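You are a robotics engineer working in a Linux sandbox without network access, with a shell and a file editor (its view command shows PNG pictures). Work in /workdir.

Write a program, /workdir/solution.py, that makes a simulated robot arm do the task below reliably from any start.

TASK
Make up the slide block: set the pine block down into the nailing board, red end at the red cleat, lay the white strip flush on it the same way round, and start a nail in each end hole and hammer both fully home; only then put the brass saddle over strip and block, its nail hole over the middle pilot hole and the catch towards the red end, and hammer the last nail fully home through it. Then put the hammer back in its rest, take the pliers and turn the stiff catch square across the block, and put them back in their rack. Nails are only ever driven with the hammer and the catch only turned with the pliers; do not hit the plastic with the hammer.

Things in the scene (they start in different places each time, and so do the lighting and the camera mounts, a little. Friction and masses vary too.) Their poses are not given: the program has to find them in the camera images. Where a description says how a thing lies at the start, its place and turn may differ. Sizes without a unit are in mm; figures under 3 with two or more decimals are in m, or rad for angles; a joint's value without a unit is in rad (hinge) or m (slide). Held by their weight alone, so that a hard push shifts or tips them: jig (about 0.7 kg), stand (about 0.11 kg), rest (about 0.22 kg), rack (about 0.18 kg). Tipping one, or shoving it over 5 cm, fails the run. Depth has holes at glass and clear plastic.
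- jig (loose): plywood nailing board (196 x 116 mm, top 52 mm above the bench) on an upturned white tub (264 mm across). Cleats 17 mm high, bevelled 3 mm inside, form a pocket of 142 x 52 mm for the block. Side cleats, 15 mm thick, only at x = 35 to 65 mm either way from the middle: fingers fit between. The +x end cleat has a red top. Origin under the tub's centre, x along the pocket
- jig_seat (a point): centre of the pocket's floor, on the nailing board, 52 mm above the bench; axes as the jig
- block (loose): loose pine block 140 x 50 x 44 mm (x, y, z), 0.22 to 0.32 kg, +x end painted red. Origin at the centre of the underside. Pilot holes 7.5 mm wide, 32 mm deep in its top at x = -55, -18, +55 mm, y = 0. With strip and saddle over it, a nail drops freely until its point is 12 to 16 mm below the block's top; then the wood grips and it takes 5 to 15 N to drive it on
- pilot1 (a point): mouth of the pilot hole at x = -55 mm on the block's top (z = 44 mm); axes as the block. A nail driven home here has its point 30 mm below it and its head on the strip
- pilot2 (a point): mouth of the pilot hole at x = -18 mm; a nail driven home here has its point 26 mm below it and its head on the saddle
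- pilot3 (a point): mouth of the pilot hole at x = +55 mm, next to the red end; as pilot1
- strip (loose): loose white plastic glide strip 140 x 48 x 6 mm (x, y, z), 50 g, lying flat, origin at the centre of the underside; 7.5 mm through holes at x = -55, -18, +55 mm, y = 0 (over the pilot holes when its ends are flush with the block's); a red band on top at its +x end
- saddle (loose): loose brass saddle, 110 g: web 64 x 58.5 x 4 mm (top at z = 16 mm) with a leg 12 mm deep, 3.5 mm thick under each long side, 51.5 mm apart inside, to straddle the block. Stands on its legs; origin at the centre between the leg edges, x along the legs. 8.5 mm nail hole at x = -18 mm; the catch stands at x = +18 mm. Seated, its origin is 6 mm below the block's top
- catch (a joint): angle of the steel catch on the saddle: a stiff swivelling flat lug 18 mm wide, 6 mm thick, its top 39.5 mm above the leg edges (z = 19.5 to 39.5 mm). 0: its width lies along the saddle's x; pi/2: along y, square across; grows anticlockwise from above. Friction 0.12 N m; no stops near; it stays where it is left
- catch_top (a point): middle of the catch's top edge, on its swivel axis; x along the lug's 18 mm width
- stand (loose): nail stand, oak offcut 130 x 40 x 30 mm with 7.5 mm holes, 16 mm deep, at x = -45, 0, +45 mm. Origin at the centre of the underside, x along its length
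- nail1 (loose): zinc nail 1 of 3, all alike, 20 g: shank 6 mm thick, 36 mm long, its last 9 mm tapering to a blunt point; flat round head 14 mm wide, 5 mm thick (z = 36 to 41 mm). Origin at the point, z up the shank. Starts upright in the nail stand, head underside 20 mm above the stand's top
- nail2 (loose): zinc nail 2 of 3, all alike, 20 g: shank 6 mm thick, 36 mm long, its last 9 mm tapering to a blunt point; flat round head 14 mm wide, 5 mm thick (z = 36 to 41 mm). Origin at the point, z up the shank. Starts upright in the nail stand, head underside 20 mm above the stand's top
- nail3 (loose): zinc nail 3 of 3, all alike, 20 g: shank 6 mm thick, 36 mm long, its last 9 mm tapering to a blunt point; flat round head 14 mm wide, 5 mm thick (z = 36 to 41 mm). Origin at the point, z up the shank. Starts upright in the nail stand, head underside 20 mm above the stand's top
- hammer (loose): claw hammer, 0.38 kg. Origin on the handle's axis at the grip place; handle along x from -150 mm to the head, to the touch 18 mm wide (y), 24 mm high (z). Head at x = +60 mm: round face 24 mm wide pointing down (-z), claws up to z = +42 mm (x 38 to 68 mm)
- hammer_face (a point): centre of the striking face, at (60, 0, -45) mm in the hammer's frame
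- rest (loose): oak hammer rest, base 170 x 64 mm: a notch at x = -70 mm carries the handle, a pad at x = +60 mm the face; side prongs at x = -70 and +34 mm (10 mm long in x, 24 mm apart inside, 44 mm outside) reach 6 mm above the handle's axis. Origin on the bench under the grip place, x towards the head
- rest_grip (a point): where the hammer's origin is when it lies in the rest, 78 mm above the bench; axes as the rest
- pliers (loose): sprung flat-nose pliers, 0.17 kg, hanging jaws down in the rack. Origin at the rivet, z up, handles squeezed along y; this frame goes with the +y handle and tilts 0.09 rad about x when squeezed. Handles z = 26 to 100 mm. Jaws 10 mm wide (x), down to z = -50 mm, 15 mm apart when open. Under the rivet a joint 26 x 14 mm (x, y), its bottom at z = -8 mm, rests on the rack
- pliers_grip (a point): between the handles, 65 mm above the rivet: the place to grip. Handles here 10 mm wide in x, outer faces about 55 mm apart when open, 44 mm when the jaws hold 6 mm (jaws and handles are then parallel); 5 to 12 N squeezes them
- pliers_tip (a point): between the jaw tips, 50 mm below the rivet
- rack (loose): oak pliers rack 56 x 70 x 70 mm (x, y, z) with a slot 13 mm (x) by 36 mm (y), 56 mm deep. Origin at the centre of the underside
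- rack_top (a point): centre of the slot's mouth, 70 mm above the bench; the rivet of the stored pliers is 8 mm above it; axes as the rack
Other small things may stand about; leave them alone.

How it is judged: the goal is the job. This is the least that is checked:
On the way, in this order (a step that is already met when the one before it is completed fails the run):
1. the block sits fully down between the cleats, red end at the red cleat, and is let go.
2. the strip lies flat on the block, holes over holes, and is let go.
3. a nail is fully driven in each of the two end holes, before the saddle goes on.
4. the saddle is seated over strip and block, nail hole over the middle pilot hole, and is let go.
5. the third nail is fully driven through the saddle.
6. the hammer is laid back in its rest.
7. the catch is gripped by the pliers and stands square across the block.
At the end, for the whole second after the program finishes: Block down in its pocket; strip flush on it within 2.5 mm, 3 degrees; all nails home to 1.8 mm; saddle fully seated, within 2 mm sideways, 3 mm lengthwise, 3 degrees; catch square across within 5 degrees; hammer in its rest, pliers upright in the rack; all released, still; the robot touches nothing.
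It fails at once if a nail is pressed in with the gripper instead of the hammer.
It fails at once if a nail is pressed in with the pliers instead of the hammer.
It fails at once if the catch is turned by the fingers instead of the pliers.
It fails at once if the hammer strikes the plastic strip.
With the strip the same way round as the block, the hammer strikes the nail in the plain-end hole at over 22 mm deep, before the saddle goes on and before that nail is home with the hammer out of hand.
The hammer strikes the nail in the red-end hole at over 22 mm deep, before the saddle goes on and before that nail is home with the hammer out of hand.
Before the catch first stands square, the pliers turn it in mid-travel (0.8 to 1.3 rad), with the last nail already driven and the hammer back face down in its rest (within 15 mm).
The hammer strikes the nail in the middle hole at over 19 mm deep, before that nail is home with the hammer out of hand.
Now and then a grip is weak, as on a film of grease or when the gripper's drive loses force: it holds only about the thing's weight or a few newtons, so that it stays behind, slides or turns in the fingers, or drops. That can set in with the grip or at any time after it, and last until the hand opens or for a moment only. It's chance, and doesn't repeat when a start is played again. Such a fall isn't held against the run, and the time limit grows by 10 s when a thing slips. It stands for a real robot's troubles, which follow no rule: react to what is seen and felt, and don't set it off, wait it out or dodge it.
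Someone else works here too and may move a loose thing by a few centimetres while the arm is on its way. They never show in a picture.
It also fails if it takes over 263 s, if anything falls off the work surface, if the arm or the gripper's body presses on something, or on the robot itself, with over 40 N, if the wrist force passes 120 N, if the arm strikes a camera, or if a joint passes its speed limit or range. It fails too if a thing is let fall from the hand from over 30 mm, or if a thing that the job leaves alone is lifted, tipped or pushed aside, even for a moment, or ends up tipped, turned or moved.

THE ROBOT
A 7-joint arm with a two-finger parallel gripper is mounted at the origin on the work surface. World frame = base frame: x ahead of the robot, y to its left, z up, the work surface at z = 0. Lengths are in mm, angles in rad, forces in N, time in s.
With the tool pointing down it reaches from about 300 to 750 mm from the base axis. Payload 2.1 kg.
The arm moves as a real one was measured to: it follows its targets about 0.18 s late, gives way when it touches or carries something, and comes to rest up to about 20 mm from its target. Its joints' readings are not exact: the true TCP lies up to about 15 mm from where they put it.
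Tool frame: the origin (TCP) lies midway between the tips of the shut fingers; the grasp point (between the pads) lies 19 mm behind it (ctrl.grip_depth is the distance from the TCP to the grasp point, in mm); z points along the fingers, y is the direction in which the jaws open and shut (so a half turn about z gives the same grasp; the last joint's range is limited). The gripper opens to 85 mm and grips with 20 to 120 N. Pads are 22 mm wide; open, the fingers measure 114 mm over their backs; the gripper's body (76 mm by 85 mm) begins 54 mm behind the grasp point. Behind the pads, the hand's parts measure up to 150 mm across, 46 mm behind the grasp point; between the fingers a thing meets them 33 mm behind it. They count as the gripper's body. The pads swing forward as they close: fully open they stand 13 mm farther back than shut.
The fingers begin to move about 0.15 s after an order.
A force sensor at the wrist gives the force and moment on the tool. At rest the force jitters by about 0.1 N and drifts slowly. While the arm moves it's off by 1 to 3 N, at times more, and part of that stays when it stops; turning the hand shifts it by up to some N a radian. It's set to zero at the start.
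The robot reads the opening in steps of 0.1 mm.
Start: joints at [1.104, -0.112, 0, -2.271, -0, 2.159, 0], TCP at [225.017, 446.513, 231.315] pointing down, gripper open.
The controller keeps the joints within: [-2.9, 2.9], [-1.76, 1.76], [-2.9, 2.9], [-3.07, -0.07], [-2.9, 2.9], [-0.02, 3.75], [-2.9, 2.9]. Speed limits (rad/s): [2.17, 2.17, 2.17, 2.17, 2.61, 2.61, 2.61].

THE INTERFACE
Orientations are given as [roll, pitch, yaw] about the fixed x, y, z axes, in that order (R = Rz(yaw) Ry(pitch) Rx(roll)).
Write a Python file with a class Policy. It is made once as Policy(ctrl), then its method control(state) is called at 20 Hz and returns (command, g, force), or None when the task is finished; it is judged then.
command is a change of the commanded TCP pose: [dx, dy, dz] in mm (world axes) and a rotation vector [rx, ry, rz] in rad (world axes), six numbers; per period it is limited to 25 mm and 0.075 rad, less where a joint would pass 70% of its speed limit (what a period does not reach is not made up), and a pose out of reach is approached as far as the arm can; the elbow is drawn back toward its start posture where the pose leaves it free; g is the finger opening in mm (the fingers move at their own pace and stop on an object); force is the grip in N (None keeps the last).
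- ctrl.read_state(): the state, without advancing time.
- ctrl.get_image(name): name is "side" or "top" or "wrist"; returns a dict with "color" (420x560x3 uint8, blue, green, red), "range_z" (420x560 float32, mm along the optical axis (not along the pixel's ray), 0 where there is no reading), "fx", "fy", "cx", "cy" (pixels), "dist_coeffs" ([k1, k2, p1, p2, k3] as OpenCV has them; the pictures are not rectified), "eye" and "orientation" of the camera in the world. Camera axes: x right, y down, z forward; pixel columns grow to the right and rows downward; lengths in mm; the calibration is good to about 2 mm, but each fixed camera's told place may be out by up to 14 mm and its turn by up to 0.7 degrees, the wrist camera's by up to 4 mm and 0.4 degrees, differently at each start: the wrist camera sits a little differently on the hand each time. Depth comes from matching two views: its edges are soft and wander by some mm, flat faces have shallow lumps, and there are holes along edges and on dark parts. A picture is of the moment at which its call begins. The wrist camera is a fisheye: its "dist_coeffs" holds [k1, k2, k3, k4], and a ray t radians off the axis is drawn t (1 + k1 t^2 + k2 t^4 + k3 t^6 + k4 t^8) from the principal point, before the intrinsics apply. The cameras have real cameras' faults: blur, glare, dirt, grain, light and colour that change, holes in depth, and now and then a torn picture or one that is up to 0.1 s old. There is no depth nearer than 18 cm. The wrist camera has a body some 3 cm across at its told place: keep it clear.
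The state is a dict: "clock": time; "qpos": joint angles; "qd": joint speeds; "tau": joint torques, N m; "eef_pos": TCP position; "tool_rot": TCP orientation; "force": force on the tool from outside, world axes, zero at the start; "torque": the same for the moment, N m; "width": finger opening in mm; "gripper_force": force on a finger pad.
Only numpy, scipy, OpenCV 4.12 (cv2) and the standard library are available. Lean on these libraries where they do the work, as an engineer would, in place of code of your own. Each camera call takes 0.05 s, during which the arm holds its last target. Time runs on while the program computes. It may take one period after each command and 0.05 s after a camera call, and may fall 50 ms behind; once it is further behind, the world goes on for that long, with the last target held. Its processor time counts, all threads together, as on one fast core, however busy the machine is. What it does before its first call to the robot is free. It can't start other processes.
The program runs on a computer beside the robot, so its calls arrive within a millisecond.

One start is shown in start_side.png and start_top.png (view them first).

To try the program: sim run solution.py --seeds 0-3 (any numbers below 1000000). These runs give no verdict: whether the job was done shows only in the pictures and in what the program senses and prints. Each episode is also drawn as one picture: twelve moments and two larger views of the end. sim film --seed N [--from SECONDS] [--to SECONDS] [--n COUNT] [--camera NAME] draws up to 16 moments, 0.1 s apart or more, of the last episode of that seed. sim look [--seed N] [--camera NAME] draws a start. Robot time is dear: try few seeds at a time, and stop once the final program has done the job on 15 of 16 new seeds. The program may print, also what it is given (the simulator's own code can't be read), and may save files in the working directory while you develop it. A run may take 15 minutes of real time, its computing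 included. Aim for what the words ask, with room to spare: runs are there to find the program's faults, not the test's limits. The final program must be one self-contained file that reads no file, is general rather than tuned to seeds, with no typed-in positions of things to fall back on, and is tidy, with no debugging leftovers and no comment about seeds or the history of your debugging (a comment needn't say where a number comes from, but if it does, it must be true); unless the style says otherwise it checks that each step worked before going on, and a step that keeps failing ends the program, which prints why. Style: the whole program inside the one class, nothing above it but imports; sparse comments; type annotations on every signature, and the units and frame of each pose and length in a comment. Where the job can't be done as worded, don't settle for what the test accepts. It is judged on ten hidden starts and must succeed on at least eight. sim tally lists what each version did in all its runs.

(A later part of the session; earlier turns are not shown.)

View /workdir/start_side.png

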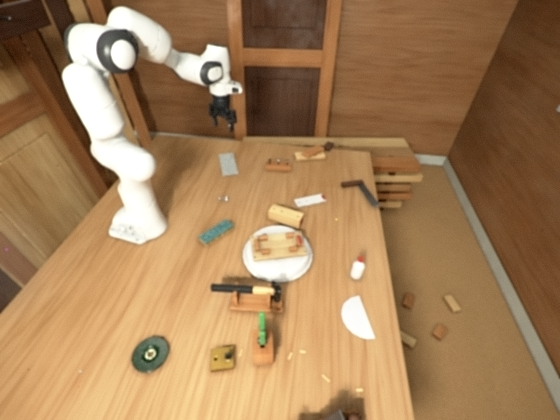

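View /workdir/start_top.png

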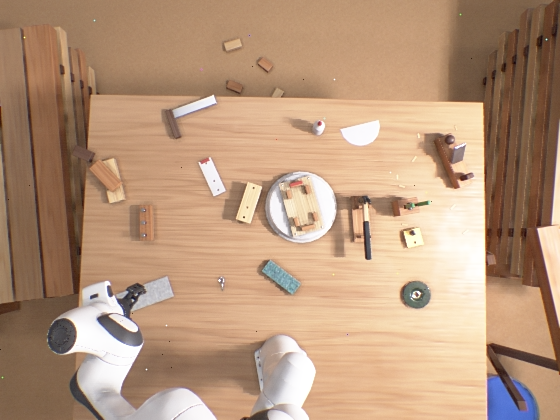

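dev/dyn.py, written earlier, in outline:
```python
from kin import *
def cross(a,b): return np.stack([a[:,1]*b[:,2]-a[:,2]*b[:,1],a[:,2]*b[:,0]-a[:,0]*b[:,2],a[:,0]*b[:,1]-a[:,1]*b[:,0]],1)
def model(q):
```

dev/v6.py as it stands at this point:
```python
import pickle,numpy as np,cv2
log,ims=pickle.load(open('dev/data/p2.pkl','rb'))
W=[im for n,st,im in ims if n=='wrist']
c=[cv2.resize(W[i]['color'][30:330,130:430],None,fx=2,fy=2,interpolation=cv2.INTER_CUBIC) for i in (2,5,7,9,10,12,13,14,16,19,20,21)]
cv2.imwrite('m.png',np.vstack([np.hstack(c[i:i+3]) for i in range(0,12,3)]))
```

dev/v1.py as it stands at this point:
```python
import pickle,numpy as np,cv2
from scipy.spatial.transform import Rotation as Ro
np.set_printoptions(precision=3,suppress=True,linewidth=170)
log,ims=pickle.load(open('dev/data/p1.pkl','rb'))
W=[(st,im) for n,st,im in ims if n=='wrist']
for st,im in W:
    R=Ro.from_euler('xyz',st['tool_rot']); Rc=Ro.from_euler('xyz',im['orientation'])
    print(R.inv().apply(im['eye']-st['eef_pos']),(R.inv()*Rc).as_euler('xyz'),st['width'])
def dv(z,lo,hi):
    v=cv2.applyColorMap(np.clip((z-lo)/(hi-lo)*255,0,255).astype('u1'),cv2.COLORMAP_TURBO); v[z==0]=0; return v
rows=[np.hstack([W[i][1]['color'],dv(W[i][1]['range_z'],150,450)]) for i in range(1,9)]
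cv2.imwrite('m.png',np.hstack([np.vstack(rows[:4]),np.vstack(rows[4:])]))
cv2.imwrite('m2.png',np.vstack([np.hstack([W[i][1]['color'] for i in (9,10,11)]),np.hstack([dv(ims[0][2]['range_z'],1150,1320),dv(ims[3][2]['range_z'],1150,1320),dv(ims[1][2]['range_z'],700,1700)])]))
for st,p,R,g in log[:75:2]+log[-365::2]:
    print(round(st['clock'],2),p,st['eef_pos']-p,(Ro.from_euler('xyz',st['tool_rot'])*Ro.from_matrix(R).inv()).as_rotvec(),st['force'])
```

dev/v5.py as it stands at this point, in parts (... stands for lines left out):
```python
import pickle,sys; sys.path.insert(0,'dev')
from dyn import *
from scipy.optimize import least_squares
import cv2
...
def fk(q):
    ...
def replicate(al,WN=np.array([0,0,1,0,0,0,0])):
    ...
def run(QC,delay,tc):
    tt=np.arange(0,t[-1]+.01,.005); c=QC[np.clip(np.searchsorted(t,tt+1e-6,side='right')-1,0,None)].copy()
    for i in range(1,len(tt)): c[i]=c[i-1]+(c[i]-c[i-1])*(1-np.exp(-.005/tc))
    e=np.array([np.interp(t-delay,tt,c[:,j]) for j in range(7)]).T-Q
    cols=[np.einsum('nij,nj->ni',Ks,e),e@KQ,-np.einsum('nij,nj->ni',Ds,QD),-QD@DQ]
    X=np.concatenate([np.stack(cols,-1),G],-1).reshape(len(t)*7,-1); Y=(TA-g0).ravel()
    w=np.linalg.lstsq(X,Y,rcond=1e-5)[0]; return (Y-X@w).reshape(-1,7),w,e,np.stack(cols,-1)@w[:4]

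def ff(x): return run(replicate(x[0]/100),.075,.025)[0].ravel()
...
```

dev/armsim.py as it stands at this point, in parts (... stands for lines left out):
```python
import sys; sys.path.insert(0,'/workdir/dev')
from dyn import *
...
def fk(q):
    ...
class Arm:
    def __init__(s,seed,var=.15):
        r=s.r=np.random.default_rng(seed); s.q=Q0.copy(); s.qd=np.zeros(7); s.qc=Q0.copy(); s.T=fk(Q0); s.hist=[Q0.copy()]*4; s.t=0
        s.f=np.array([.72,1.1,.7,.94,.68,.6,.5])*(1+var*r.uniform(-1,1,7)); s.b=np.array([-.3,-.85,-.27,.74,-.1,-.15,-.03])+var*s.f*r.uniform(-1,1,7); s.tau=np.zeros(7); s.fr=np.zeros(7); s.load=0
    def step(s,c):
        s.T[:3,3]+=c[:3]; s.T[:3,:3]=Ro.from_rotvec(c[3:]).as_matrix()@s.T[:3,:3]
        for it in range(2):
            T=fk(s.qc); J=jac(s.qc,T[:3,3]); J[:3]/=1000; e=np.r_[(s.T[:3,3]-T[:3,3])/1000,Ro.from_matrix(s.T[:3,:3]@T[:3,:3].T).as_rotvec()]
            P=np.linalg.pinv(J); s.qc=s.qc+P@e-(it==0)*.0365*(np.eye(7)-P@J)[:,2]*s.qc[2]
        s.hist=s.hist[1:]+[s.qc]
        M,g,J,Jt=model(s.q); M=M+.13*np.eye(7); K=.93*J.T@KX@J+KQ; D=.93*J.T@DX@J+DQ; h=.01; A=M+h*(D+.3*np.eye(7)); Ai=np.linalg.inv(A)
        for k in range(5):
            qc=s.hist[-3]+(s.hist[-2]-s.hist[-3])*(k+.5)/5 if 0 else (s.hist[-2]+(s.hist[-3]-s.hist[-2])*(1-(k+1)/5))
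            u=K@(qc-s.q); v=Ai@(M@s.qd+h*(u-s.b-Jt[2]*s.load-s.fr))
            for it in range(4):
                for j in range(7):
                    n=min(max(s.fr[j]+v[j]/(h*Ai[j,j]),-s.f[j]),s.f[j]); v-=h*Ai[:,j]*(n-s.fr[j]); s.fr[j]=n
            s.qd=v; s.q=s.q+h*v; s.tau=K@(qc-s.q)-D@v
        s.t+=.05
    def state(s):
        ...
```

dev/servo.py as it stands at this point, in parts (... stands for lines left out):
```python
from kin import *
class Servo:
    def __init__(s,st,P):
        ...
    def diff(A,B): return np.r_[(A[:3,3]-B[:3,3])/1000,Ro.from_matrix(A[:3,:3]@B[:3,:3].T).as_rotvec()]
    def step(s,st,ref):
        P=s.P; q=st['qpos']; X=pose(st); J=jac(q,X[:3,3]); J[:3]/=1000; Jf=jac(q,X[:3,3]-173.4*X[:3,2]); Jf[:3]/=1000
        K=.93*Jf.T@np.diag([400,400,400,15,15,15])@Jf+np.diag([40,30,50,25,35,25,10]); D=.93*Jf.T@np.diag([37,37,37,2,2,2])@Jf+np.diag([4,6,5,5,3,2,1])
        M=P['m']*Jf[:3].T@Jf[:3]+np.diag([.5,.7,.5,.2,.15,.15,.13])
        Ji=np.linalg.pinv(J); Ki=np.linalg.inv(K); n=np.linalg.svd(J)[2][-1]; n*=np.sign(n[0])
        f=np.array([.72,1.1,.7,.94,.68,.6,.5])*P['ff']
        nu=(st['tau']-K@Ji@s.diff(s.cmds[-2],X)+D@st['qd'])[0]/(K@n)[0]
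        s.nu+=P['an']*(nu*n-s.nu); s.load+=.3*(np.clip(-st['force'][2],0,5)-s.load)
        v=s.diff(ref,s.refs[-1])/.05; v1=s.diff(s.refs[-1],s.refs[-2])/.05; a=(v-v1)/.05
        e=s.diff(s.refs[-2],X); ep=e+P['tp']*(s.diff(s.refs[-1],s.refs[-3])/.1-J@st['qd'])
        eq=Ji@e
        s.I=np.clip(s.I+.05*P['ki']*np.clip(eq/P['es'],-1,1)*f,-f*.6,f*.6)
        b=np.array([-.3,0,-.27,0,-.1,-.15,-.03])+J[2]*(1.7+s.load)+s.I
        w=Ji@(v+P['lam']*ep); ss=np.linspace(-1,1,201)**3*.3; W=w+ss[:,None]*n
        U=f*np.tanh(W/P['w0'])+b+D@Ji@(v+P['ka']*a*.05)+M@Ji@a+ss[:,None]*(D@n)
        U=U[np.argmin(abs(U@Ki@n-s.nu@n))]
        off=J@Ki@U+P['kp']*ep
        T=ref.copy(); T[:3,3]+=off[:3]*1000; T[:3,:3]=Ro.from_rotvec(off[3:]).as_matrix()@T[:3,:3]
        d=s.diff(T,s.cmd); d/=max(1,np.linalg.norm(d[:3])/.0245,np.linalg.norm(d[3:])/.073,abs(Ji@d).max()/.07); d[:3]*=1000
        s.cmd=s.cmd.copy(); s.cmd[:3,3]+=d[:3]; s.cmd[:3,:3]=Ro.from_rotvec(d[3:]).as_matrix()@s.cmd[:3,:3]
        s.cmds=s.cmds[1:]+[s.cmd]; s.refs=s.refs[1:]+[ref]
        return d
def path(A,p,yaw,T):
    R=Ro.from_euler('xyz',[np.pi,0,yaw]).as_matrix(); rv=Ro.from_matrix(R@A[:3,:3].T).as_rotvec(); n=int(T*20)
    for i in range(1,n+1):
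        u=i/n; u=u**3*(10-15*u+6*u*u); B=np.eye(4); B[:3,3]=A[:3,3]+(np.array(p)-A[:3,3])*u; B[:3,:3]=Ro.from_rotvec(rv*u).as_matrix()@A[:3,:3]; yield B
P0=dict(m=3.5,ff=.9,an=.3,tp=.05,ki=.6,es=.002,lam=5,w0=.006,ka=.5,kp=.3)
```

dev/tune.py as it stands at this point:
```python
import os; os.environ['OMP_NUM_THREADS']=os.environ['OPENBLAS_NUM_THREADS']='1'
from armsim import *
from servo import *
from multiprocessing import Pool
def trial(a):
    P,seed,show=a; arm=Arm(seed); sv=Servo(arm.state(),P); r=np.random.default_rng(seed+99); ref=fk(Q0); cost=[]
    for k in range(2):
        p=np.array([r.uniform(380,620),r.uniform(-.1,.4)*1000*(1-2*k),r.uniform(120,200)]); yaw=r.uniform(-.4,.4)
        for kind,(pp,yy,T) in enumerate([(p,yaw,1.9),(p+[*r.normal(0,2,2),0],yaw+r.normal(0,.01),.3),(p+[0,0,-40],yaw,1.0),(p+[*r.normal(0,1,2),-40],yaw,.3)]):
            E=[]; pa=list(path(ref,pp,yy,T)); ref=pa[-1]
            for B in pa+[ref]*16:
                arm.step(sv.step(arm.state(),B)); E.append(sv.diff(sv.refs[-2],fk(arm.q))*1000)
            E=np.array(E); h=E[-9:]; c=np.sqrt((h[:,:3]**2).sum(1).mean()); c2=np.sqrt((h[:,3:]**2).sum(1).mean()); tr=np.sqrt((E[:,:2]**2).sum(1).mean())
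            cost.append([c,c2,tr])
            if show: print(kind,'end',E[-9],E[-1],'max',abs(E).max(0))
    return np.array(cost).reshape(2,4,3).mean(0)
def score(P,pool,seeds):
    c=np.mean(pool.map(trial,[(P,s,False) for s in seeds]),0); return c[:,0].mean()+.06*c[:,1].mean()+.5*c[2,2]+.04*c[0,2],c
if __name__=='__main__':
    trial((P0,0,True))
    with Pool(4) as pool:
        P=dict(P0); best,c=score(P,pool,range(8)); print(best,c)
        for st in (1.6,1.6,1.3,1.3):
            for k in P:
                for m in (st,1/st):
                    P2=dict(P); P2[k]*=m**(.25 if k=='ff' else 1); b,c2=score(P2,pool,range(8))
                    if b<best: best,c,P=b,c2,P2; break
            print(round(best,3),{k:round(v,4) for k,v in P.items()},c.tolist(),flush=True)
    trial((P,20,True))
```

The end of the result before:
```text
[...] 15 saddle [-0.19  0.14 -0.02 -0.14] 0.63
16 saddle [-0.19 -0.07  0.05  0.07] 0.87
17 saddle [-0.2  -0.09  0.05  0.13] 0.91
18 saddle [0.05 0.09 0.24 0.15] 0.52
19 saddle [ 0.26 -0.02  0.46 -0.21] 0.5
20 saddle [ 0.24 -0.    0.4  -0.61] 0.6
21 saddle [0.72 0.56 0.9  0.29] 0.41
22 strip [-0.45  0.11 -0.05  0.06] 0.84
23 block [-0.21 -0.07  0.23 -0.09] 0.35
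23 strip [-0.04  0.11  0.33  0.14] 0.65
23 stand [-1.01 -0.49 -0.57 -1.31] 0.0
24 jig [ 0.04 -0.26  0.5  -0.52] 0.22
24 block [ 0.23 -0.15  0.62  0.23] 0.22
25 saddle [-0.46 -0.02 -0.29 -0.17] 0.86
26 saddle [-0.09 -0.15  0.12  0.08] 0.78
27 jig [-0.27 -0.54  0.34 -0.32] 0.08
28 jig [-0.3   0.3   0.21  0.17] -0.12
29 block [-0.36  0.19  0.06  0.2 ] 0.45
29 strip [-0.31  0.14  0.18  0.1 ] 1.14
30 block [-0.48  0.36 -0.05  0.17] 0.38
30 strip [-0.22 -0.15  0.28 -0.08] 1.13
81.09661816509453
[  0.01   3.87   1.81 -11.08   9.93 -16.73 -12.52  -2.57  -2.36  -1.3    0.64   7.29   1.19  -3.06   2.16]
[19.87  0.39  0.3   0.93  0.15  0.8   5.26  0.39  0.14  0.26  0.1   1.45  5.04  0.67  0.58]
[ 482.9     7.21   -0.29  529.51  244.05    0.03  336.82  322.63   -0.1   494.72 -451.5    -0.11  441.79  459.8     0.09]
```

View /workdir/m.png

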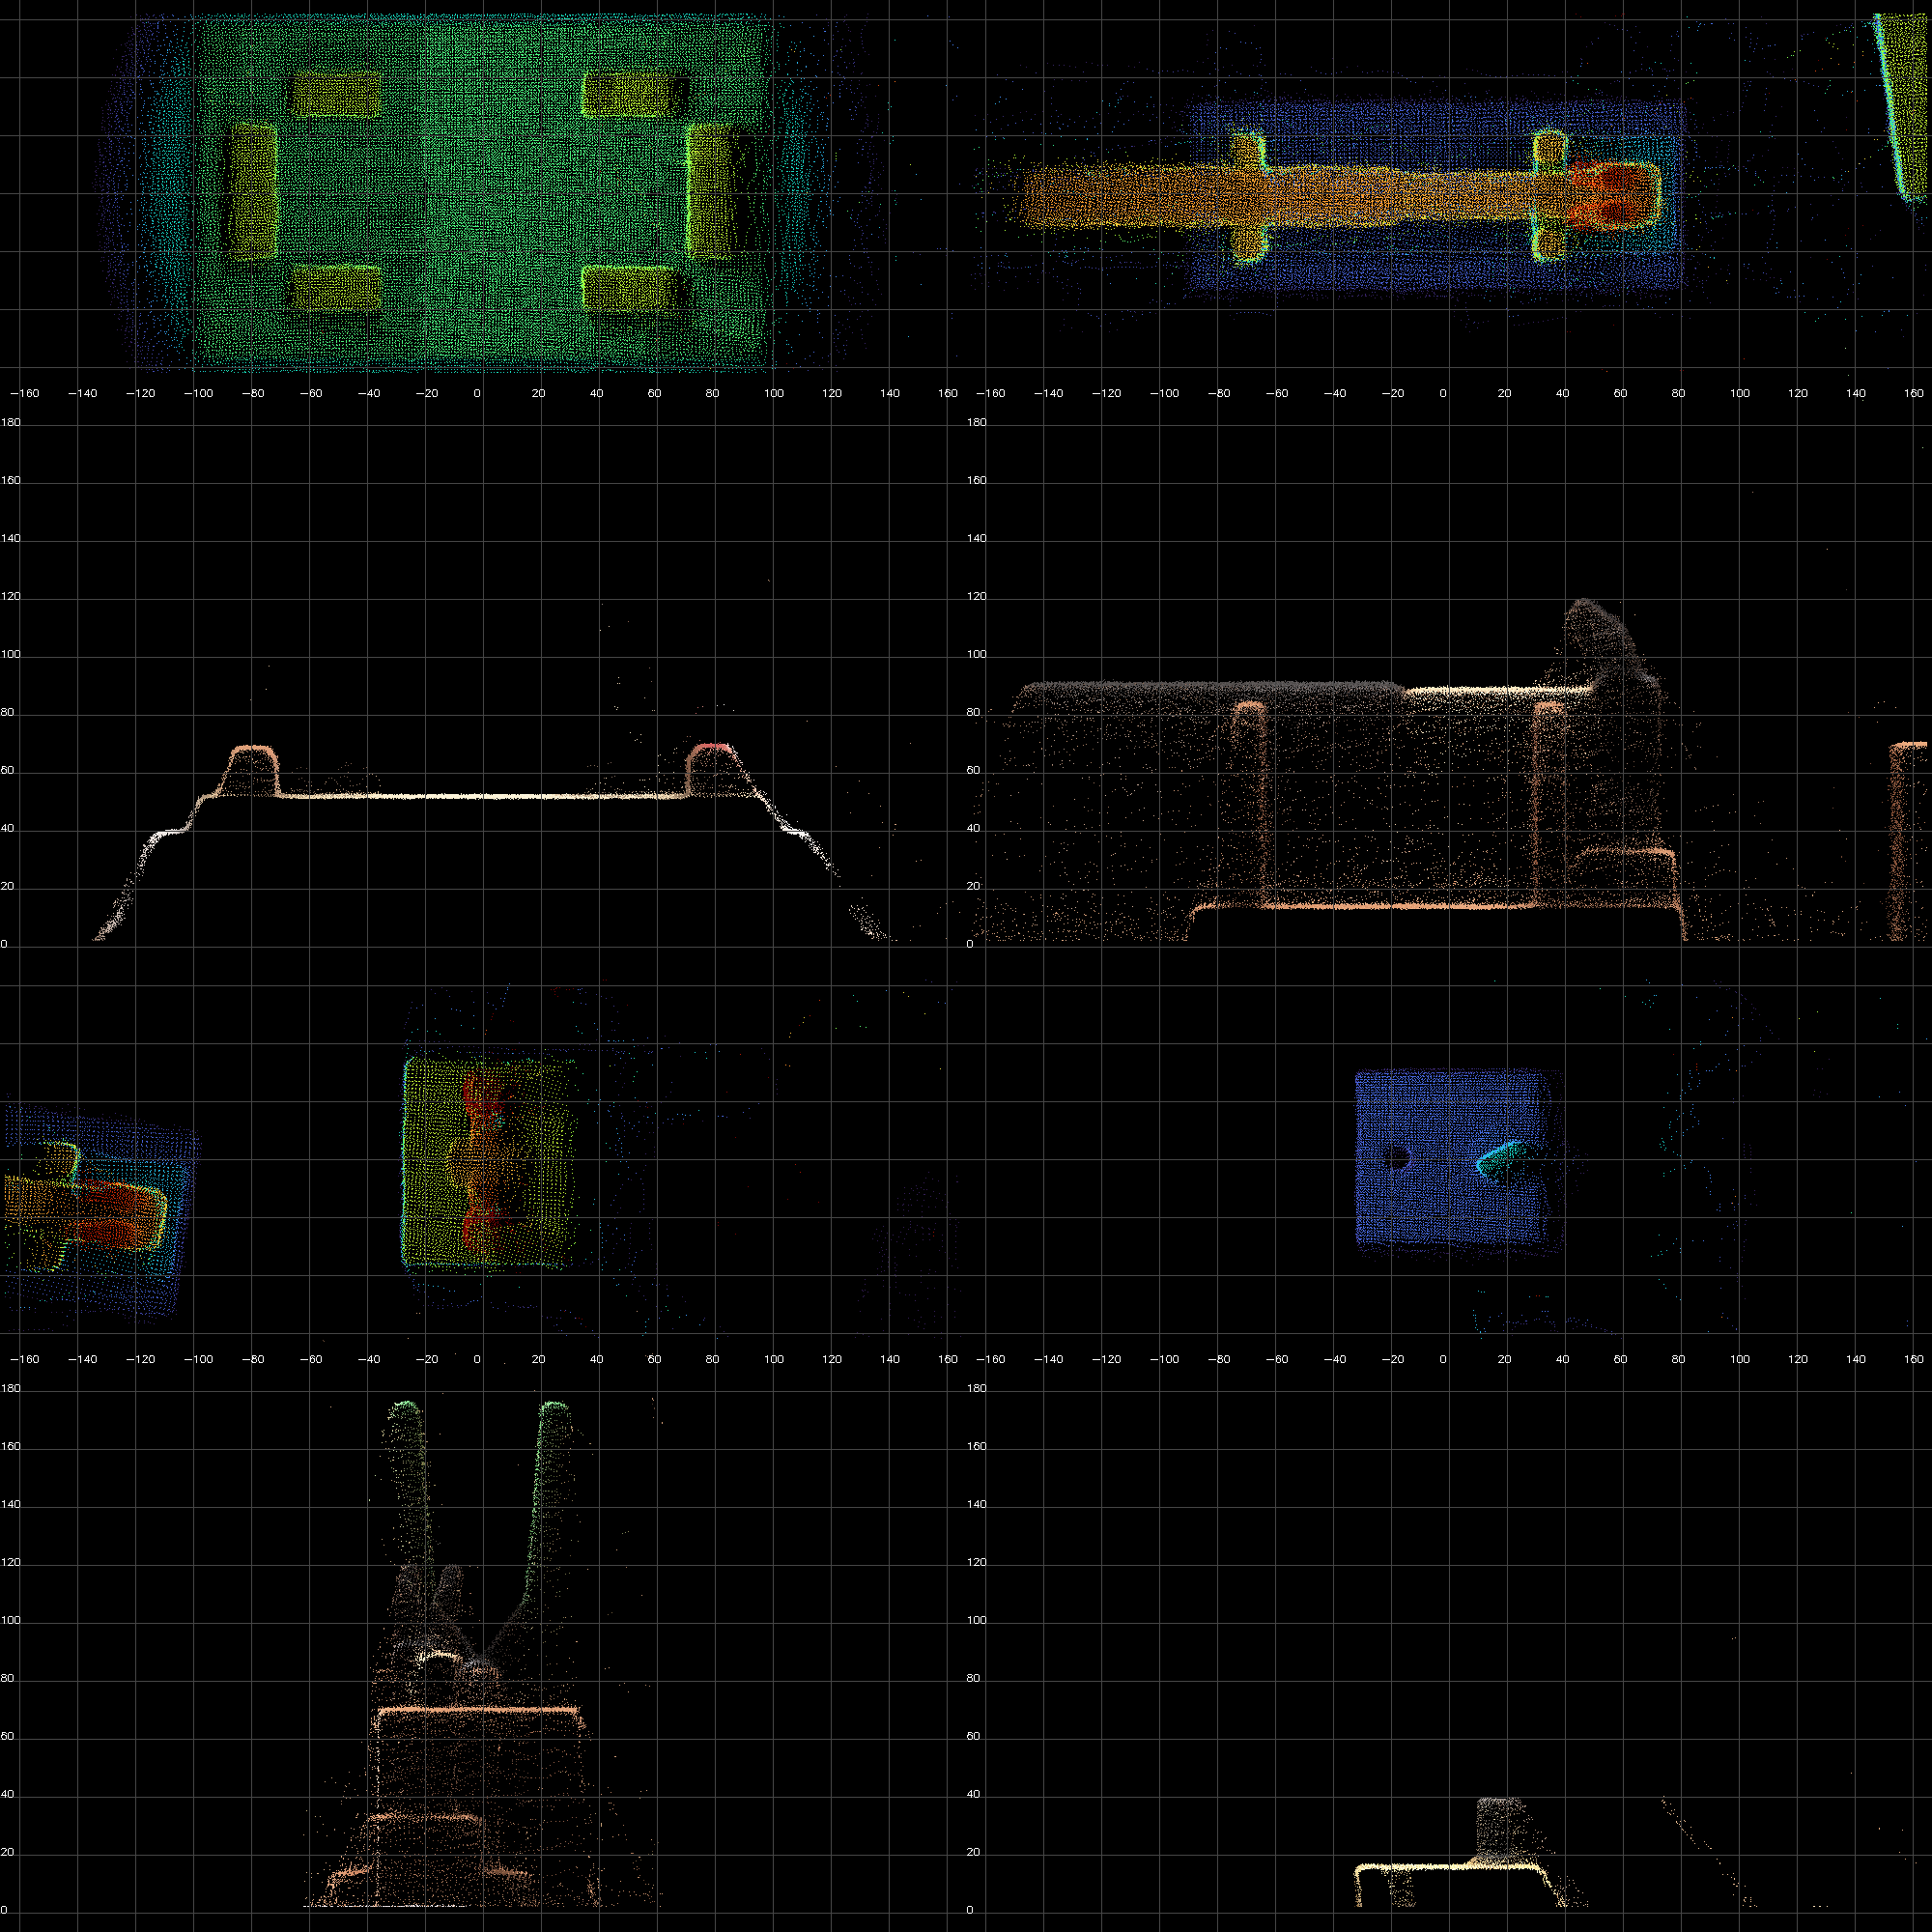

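```bash
cd /workdir; cat > dev/plot.py <<'E'
import numpy as np,cv2
def plot(t,rows,f='m.png',W=1900,h=220):
    img=np.full((h*len(rows),W,3),255,'u1'); t=np.array(t); X=(t-t[0])/(t[-1]-t[0])*(W-70)+60
    for i,(name,ys,*lim) in enumerate(rows):
        ys=np.array(ys,float).reshape(len(t),-1); lo,hi=lim[0] if lim else (np.nanmin(ys),np.nanmax(ys)+1e-9); Y=lambda y:i*h+h-10-(np.clip(y,lo,hi)-lo)/(hi-lo)*(h-20)
        for y in np.linspace(lo,hi,5): cv2.line(img,(60,int(Y(y))),(W,int(Y(y))),(220,220,220)); cv2.putText(img,'%.4g'%y,(0,int(Y(y))+4),0,.4,(0,0,0))
        for k,y in enumerate(ys.T): cv2.polylines(img,[(np.c_[X,Y(np.nan_to_num(y))]*8).astype('i4')],False,[(0,0,220),(0,160,0),(220,0,0),(0,0,0),(200,0,200),(0,170,200),(128,128,128)][k],1,cv2.LINE_AA,3)
        cv2.putText(img,name,(70,i*h+20),0,.6,(0,0,0))
    st=max(1,int((t[-1]-t[0])/25))
    for s in range(int(t[0])+1,int(t[-1])+1,st):
        x=int((s-t[0])/(t[-1]-t[0])*(W-70)+60); img[::4,x]=170; cv2.putText(img,str(s),(x,len(img)-2),0,.4,(0,0,0))
    cv2.imwrite(f,img)
E
cat > dev/v7.py <<'E'
import pickle,sys; sys.path.insert(0,'dev')
from dyn import *
from plot import plot
log,ims=pickle.load(open('dev/data/p2.pkl','rb')); n2=len(log); log+=pickle.load(open('dev/data/p1.pkl','rb'))[0]
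t=np.arange(len(log))*.05; Q=np.array([l[0]['qpos'] for l in log]); QD=np.array([l[0]['qd'] for l in log]); TA=np.array([l[0]['tau'] for l in log])
Ms=[model(q) for q in Q]; G=np.array([greg(q) for q in Q]); QDD=np.gradient(QD,axis=0)/.05
Y=TA-np.array([m[1]+(m[0]+.12*np.eye(7))@a for m,a in zip(Ms,QDD)])
X=np.concatenate([G,np.eye(7)*np.sign(QD)[:,None],np.eye(7)*QD[:,None],np.eye(7)+0*QD[:,None]],2); m=abs(QD)>.012
w=np.linalg.lstsq(np.vstack([X[m],np.c_[np.eye(24)*3,np.zeros((24,21))]]),np.r_[Y[m],np.zeros(24)],rcond=None)[0]; print(w[24:].reshape(3,7))
U=Y-G@w[:24]-w[-7:]
plot(t[:n2],[('j%d'%(j+1),np.c_[U[:n2,j],np.clip(QD[:n2,j]*20,-1.4,1.4)],(-1.5,1.5)) for j in range(7)])
E
python3 dev/v7.py
```

View /workdir/m.png

```text
[[ 0.719  1.101  0.7    1.021  0.82   0.575  0.495]
 [ 1.404  0.414  1.328  0.16   0.217 -0.167  0.07 ]
 [-0.239  1.238 -0.19  -1.702 -0.026 -2.478 -0.001]]
```

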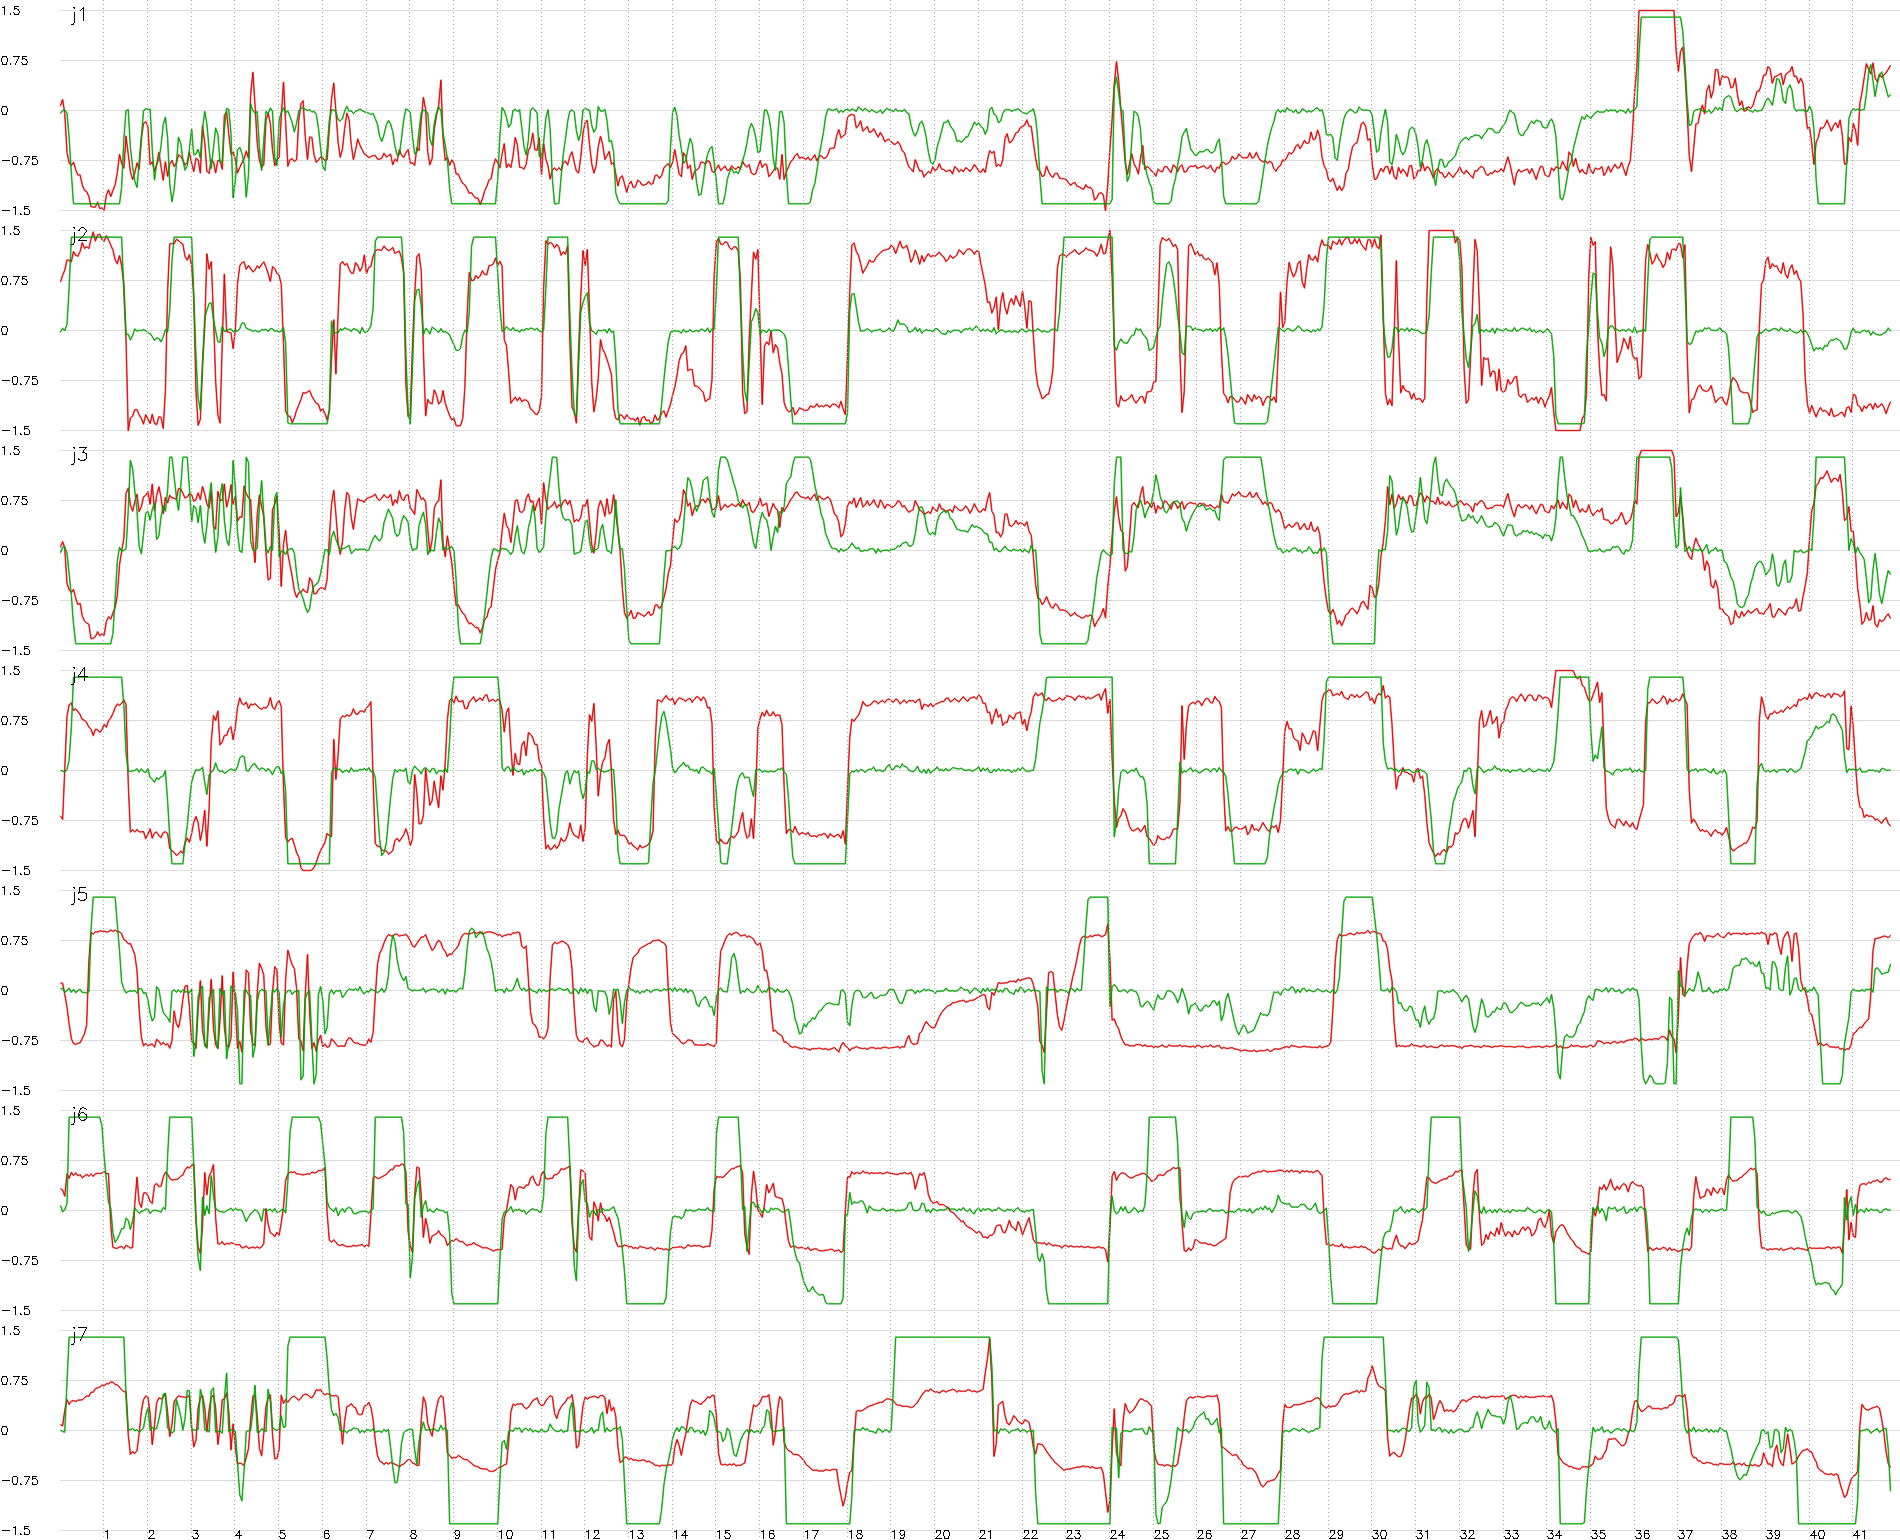

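```bash
cd /workdir; cat > dev/v8.py <<'E'
import pickle,sys; sys.path.insert(0,'dev')
from dyn import *
from scipy.optimize import least_squares
def fk(q):
    T=frames(q)[-1].copy(); T[:3,3]+=280.4*T[:3,2]; return T
S=[]
for fn in sys.argv[1:]:
    log=pickle.load(open(fn,'rb'))[0][:1500]
    t=np.array([l[0]['clock'] for l in log]); Q=np.array([l[0]['qpos'] for l in log]); QD=np.array([l[0]['qd'] for l in log]); TA=np.array([l[0]['tau'] for l in log])
    q=Q[0].copy(); QC=[]
    for st,p,R,g in log:
        for it in range(3):
            T=fk(q); J=jac(q,T[:3,3]); J[:3]/=1000; e=np.r_[(p-T[:3,3])/1000,Ro.from_matrix(R@T[:3,:3].T).as_rotvec()]
            P=np.linalg.pinv(J); q=q+P@e-(it==0)*.04*(np.eye(7)-P@J)[:,2]*q[2]
        QC.append(q)
    QC=np.array(QC)
    for i in range(5,len(log)):
        if t[i]-t[i-5]>.26: continue
        M,g,J,Jt=model(Q[i]); n=np.linalg.svd(model(QC[i-2])[3])[2][-1]
        S.append((Q[i],QD[i],TA[i]-g,QC[i-4:i][::-1],J,Jt,n,greg(Q[i])))
Q,QD,Y,QC,J,Jt,N,G=[np.array(a) for a in zip(*S)]
def f(x,ret=False):
    Jf=J+(Jt-J)*x[0]; K=np.einsum('nai,a,naj->nij',Jf,np.repeat(x[1:3],3),Jf)+np.diag(x[3:10]); D=np.einsum('nai,a,naj->nij',Jf,np.repeat(x[10:12],3),Jf)+np.diag(x[12:19])
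    w=np.r_[x[19],1-x[19:22].sum(),x[20:22]]; e=np.einsum('k,nkj->nj',w,QC)-Q
    r=Y-np.einsum('nij,nj->ni',K,e)+np.einsum('nij,nj->ni',D,QD)-G@x[22:46]-x[46:53]; k=np.einsum('nij,nj->ni',K,N); nu=(r*k).sum(1)/(k*k).sum(1); r=r-k*nu[:,None]
    return (r,nu) if ret else np.r_[r.ravel(),x[22:46]*2]
x0=np.r_[0,400,15,np.diag(KQ),37,2,np.diag(DQ),0.1,.1,0,np.zeros(31)]
s=least_squares(f,x0,x_scale='jac',loss='soft_l1',f_scale=.05); x=s.x; print('frame',x[0],'K',x[1:10],'D',x[10:19],'w',x[19:22],'b',x[46:]); r,nu=f(x,True); print(r.std(0),nu.std())
Ms=np.array([model(q)[0] for q in Q]); QDD=np.gradient(QD,axis=0)/.05; U=Y-G@x[22:46]-x[46:]-np.einsum('nij,nj->ni',Ms,QDD)
for j in range(7):
    m=(abs(QD[:,j])>.012)&(abs(QDD).max(1)<1); X=np.c_[np.sign(QD[:,j]),QD[:,j],np.ones(len(Q)),QDD[:,j]]
    if j in(1,3,5): X=np.c_[X,Jt[:,2,j]]
    c=np.linalg.lstsq(X[m],U[m,j],rcond=None)[0]; print(j,c,(U[m,j]-X[m]@c).std())
E
python3 dev/v8.py dev/data/p1.pkl dev/data/p2.pkl
```

```text
frame 0.08257372679204042 K [395.242  14.75   31.431  30.855  47.851  24.095  32.086  23.499   9.666] D [33.745  1.926  3.943  6.023  8.214  5.643  2.786  1.873  0.983] w [ 0.014  0.327 -0.026] b [ 0.123  1.284  0.115 -1.607 -0.103 -2.259  0.067]
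[0.19  0.057 0.096 0.149 0.079 0.05  0.048] 0.010604777875184414
0 [ 0.702  1.382 -0.371  0.076] 0.22347663279063779
1 [ 1.118  0.375 -0.348  0.11   0.974] 0.22232057925253204
2 [ 0.684  1.338 -0.283 -0.029] 0.22226517054745565
3 [ 0.983  0.156 -0.773  0.051  3.709] 0.19818649590145399
4 [ 0.808 -0.361 -0.198  0.202] 0.14691705913580916
5 [  0.499   0.128   2.577   0.027 -31.59 ] 0.1133047532556052
6 [ 0.492  0.07  -0.066  0.043] 0.039543765059992145
```

```bash
cd /workdir; cat >> dev/v8.py <<'E'
from plot import plot
K=np.einsum('nai,a,naj->nij',J,np.diag(KX),J)+KQ
d=np.einsum('naj,nj->na',Jt,np.linalg.solve(K,r[...,None])[...,0])*1000
plot(np.arange(len(d))*.05,[('pos',d[:,:3],(-3,3)),('rot',d[:,3:],(-15,15)),('r',r,(-.6,.6)),('nu',nu),('qd',QD),('q',Q)])
E
python3 dev/v8.py dev/data/p1.pkl dev/data/p2.pkl >/dev/null
```

View /workdir/m.png

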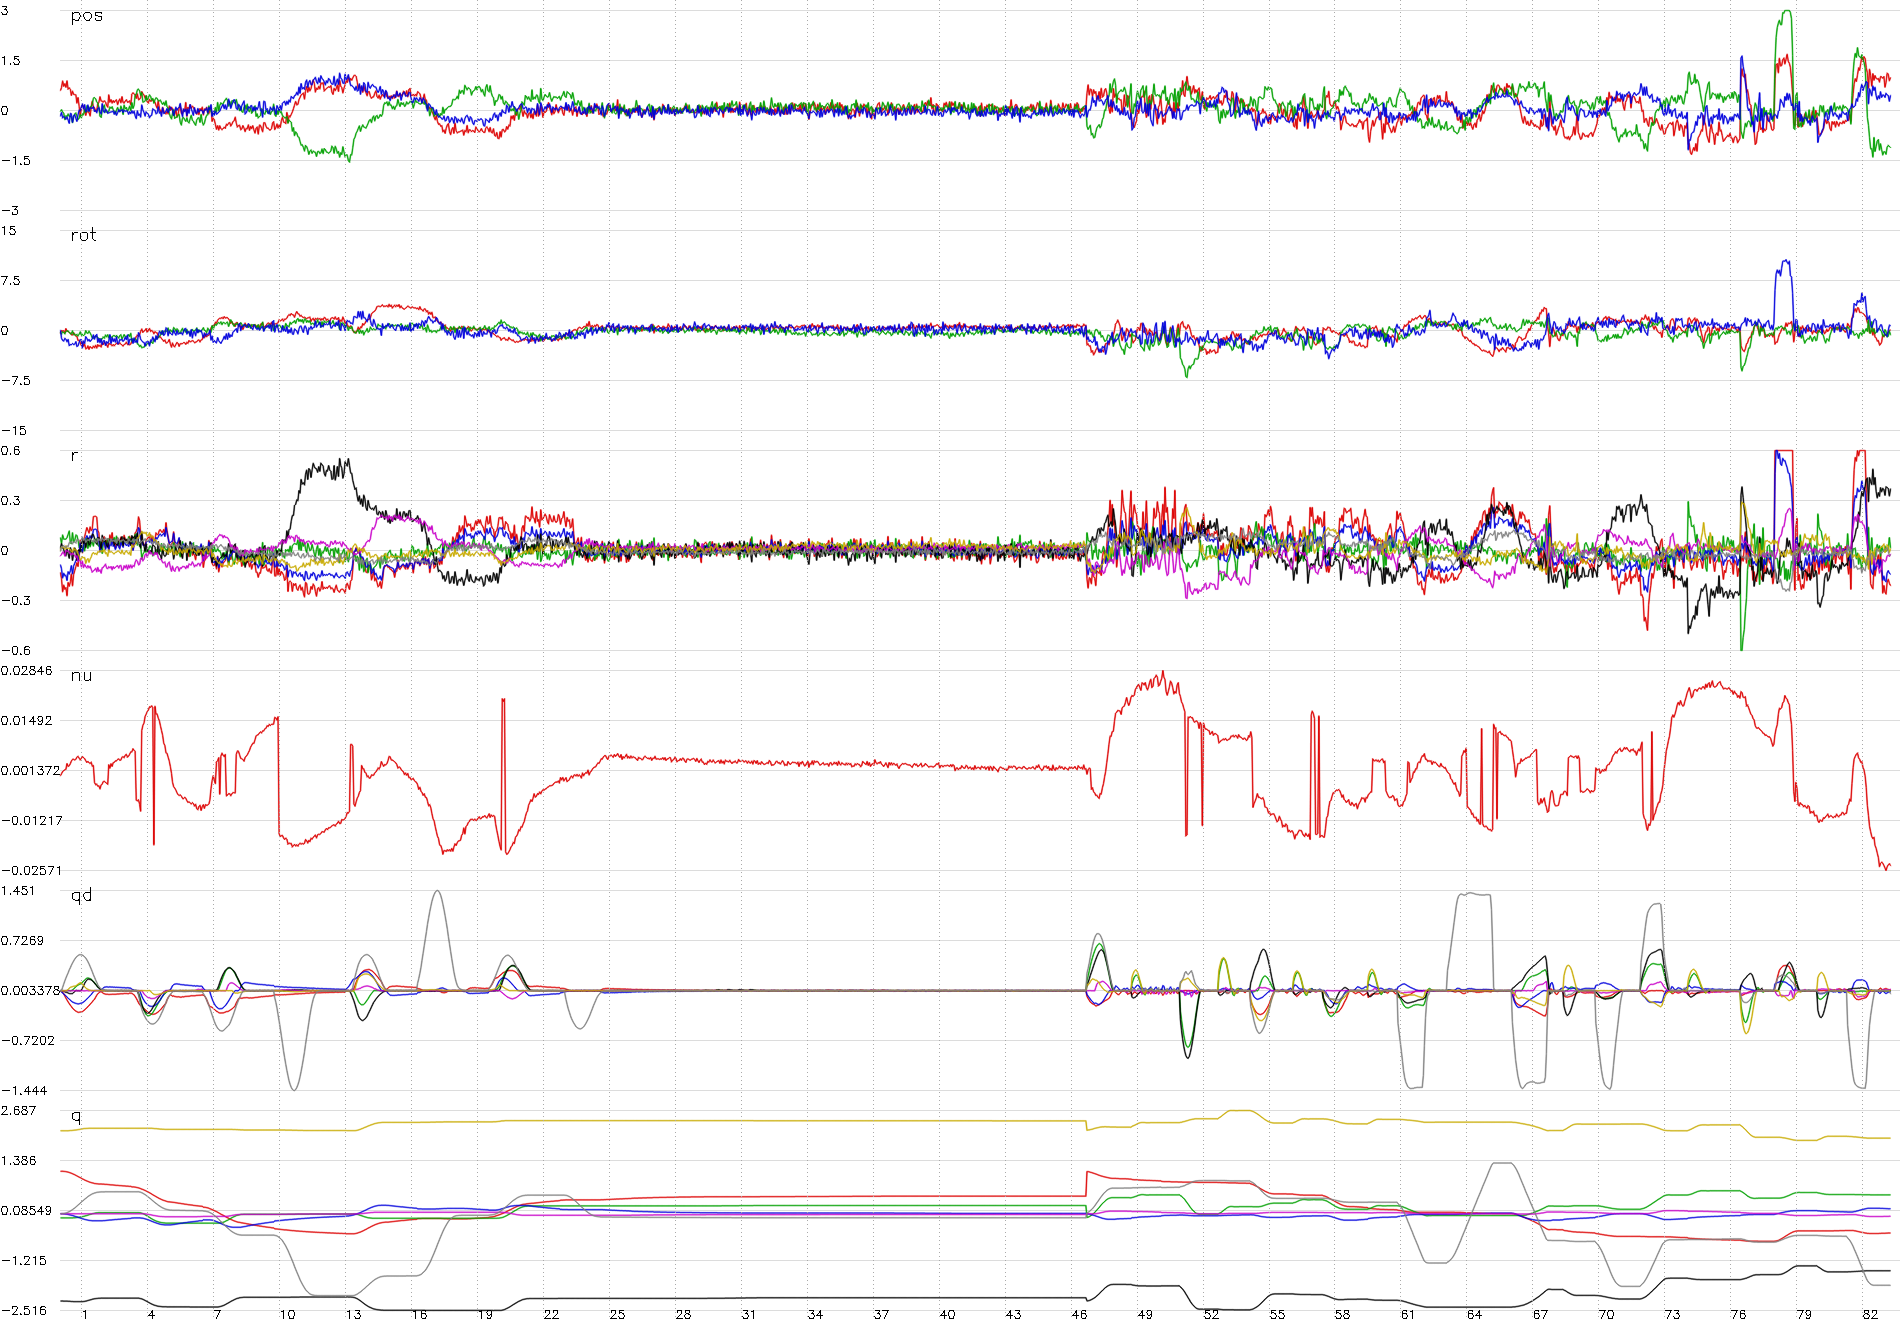

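```bash
cd /workdir/dev; python3 - <<'E'
s=open('armsim.py').read()
s=s.replace("[.72,1.1,.7,.94,.68,.6,.5]","[.72,1.1,.7,1.,.82,.56,.5]").replace("s.load=0\n","s.load=0; s.A=r.normal(0,1.2,(7,7)); s.ph=r.uniform(0,6,7); s.amp=np.array([.2,.3,.15,.35,.15,.1,.03])\n")
s=s.replace("u-s.b-","u-s.b-s.amp*np.sin(s.A@s.q+s.ph)-").replace(".3*np.eye(7)","np.diag([1.4,.4,1.3,.2,.2,.1,.07])").replace("K=.93*","K=.97*").replace("-s.hist[-2])*(1-(k+1)/5))","-s.hist[-2])*(1-(k+1)/5))")
s=s.replace("s.tau=K@(qc-s.q)-D@v","s.tau=K@(qc-s.q)-D@v+np.eye(7)[0]*.15*np.sin(s.A[1]@s.q)").replace(".0365",".04")
open('armsim.py','w').write(s)
s=open('servo.py').read()
s=s.replace("[.72,1.1,.7,.94,.68,.6,.5]","[.72,1.1,.7,1.,.82,.56,.5]").replace("K=.93*","K=.97*").replace("np.diag([4,6,5,5,3,2,1])","np.diag([4,6,5,5,3,2,1])").replace("M@Ji@a+","M@Ji@a+np.array([1.4,.4,1.3,.2,.2,.1,.07])*W+")
s=s.replace("P['ki']*np.clip(eq/P['es'],-1,1)*f,-f*.6,f*.6)","(P['ki']+P['ks']*(abs(st['qd'])<.004))*np.clip(eq/P['es'],-1,1)*f,-f,f)")
s=s.replace("P0=dict(m=3.5,ff=.9,an=.3,tp=.05,ki=.6,es=.002,lam=5,w0=.006,ka=.5,kp=.3)","P0=dict(m=4,ff=.95,an=.5,tp=.08,ki=.45,ks=.4,es=.002,lam=8,w0=.0035,ka=.3,kp=.5)")
open('servo.py','w').write(s)
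s=open('tune.py').read()
s=s.replace("range(8)","range(16)").replace("c=np.sqrt((h[:,:3]**2).sum(1).mean())","c=np.sqrt((h[:,:3]**2).sum(1).mean())+1.5*np.sqrt((np.diff(h[:,:3],axis=0)**2).sum(1).mean())")
open('tune.py','w').write(s)
E
time python3 tune.py
```

```text
0 end [ 0.547 -0.33   0.607 -1.144 -1.753 -1.3  ] [ 0.579 -0.42   0.554  0.133 -1.273 -1.543] max [1.174 2.593 1.434 3.643 3.582 8.721]
1 end [ 0.051 -0.34   0.208 -0.301  0.468  0.164] [ 0.014 -0.332  0.266 -0.59   0.262 -0.87 ] max [1.329 1.209 0.519 0.782 1.191 1.682]
2 end [ 0.323 -0.2    0.225  0.357 -0.948 -1.468] [ 0.333 -0.579  0.072 -0.796 -0.85  -0.248] max [0.869 0.579 1.32  3.602 2.086 1.644]
3 end [-0.043 -0.143 -0.264 -1.111  0.562  0.392] [-0.083  0.101 -0.158 -0.111  0.691 -0.139] max [0.275 0.491 0.297 1.305 0.906 1.183]
0 end [-0.593 -0.243  0.421 -1.594  1.103  1.993] [ 0.266 -0.073  0.289 -1.309 -0.859  1.479] max [ 2.917 13.649  2.472  2.456  6.079  8.271]
1 end [-0.009  0.138 -0.038  0.232 -0.217 -0.164] [-0.048  0.028 -0.104 -0.15   0.181 -0.154] max [0.201 0.248 0.515 1.115 0.677 1.608]
2 end [ 0.21   0.43  -0.13   0.916 -0.771 -1.027] [-0.165 -0.239 -0.049 -0.64   0.345 -0.248] max [0.371 0.43  1.158 1.316 1.5   2.077]
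3 end [-0.212 -0.038 -0.247 -0.074  1.218  1.283] [-0.04   0.096 -0.108  0.91   0.114 -0.507] max [0.44  0.351 0.361 1.309 1.537 1.719]
1.012304811644063 [[1.044 1.681 4.502]
 [0.584 0.865 0.517]
 [0.38  0.884 0.331]
 [0.408 0.75  0.313]]
0.925 {'m': 6.4, 'ff': 0.95, 'an': 0.5, 'tp': 0.08, 'ki': 0.72, 'ks': 0.64, 'es': 0.002, 'lam': 8, 'w0': 0.0022, 'ka': 0.3, 'kp': 0.5} [[0.9424567161391602, 1.5662860196356885, 4.6610977759768035], [0.4755214187023999, 0.802030411858798, 0.4763542118422855], [0.3308719496860464, 0.8192324573378722, 0.3315162935774268], [0.3212196544293331, 0.5287219924707622, 0.27172765054064757]]
0.913 {'m': 6.4, 'ff': 0.95, 'an': 0.8, 'tp': 0.08, 'ki': 0.72, 'ks': 0.64, 'es': 0.002, 'lam': 8, 'w0': 0.0022, 'ka': 0.3, 'kp': 0.5} [[0.9150115498929428, 1.517445877371453, 4.659198865997453], [0.47943977755937894, 0.7965623133546638, 0.46629772021174204], [0.32560835860292703, 0.7979864721735623, 0.33104463475544277], [0.3081437287986467, 0.5204535596876247, 0.25616562995654507]]
0.906 {'m': 6.4, 'ff': 0.95, 'an': 0.8, 'tp': 0.08, 'ki': 0.72, 'ks': 0.64, 'es': 0.002, 'lam': 8, 'w0': 0.0022, 'ka': 0.3, 'kp': 0.65} [[0.9190493695687572, 1.4493949917838194, 4.549425833730188], [0.5087740879289328, 0.7337138033385734, 0.4672608788083918], [0.3162753713039565, 0.7398550641948102, 0.3000585046677291], [0.34544839704926494, 0.5313826988771131, 0.27100553056547816]]
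0.899 {'m': 6.4, 'ff': 0.95, 'an': 1.04, 'tp': 0.08, 'ki': 0.72, 'ks': 0.64, 'es': 0.002, 'lam': 8, 'w0': 0.0017, 'ka': 0.3, 'kp': 0.65} [[0.9062858866444473, 1.404781769191319, 4.543830889685019], [0.5132677266025659, 0.7539960184637952, 0.456506490243205], [0.3241263586634482, 0.7757523151635152, 0.29330043703061504], [0.33134972672721336, 0.5033631961843087, 0.2599284825521042]]
0 end [-0.542 -0.074  0.08  -0.158  0.941 -0.924] [-0.316 -0.224 -0.2   -0.45   0.674 -0.111] max [2.668 2.017 1.882 7.581 4.421 9.42 ]
1 end [ 0.147 -0.063  0.13  -0.003 -0.428 -0.562] [ 0.077 -0.116  0.177 -0.136 -0.309 -0.394] max [0.403 0.414 0.25  0.557 0.493 1.399]
2 end [ 0.051 -0.156 -0.032 -0.211  0.023 -0.241] [ 0.091 -0.156  0.15  -0.12  -0.213 -0.193] max [0.219 0.158 1.136 0.455 0.508 0.385]
3 end [ 0.144 -0.056  0.246  0.071 -0.355 -0.307] [ 0.087  0.008  0.112  0.062 -0.201 -0.106] max [0.247 0.305 0.272 0.284 0.415 0.477]
0 end [-0.028 -0.264  0.071 -0.608 -0.04   0.174] [-0.037 -0.139 -0.025  0.016  0.072  0.264] max [1.26  1.771 0.909 2.638 3.259 2.825]
1 end [ 0.198 -0.218 -0.085 -0.023 -0.114  0.148] [ 0.022 -0.28  -0.027 -0.292 -0.009 -1.265] max [0.439 0.947 0.148 0.631 0.485 1.63 ]
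2 end [ 0.087 -0.198  0.06  -0.322 -0.424 -0.619] [-0.032 -0.171  0.041  0.067  0.002 -0.016] max [0.562 0.396 1.708 0.906 0.424 1.461]
3 end [-0.012 -0.168  0.087 -0.11  -0.103  0.168] [ 0.02  -0.056  0.133 -0.019 -0.2   -0.444] max [0.033 0.251 0.133 0.247 0.2   1.055]

real	4m3.222s
user	14m52.856s
sys	0m0.310s
```

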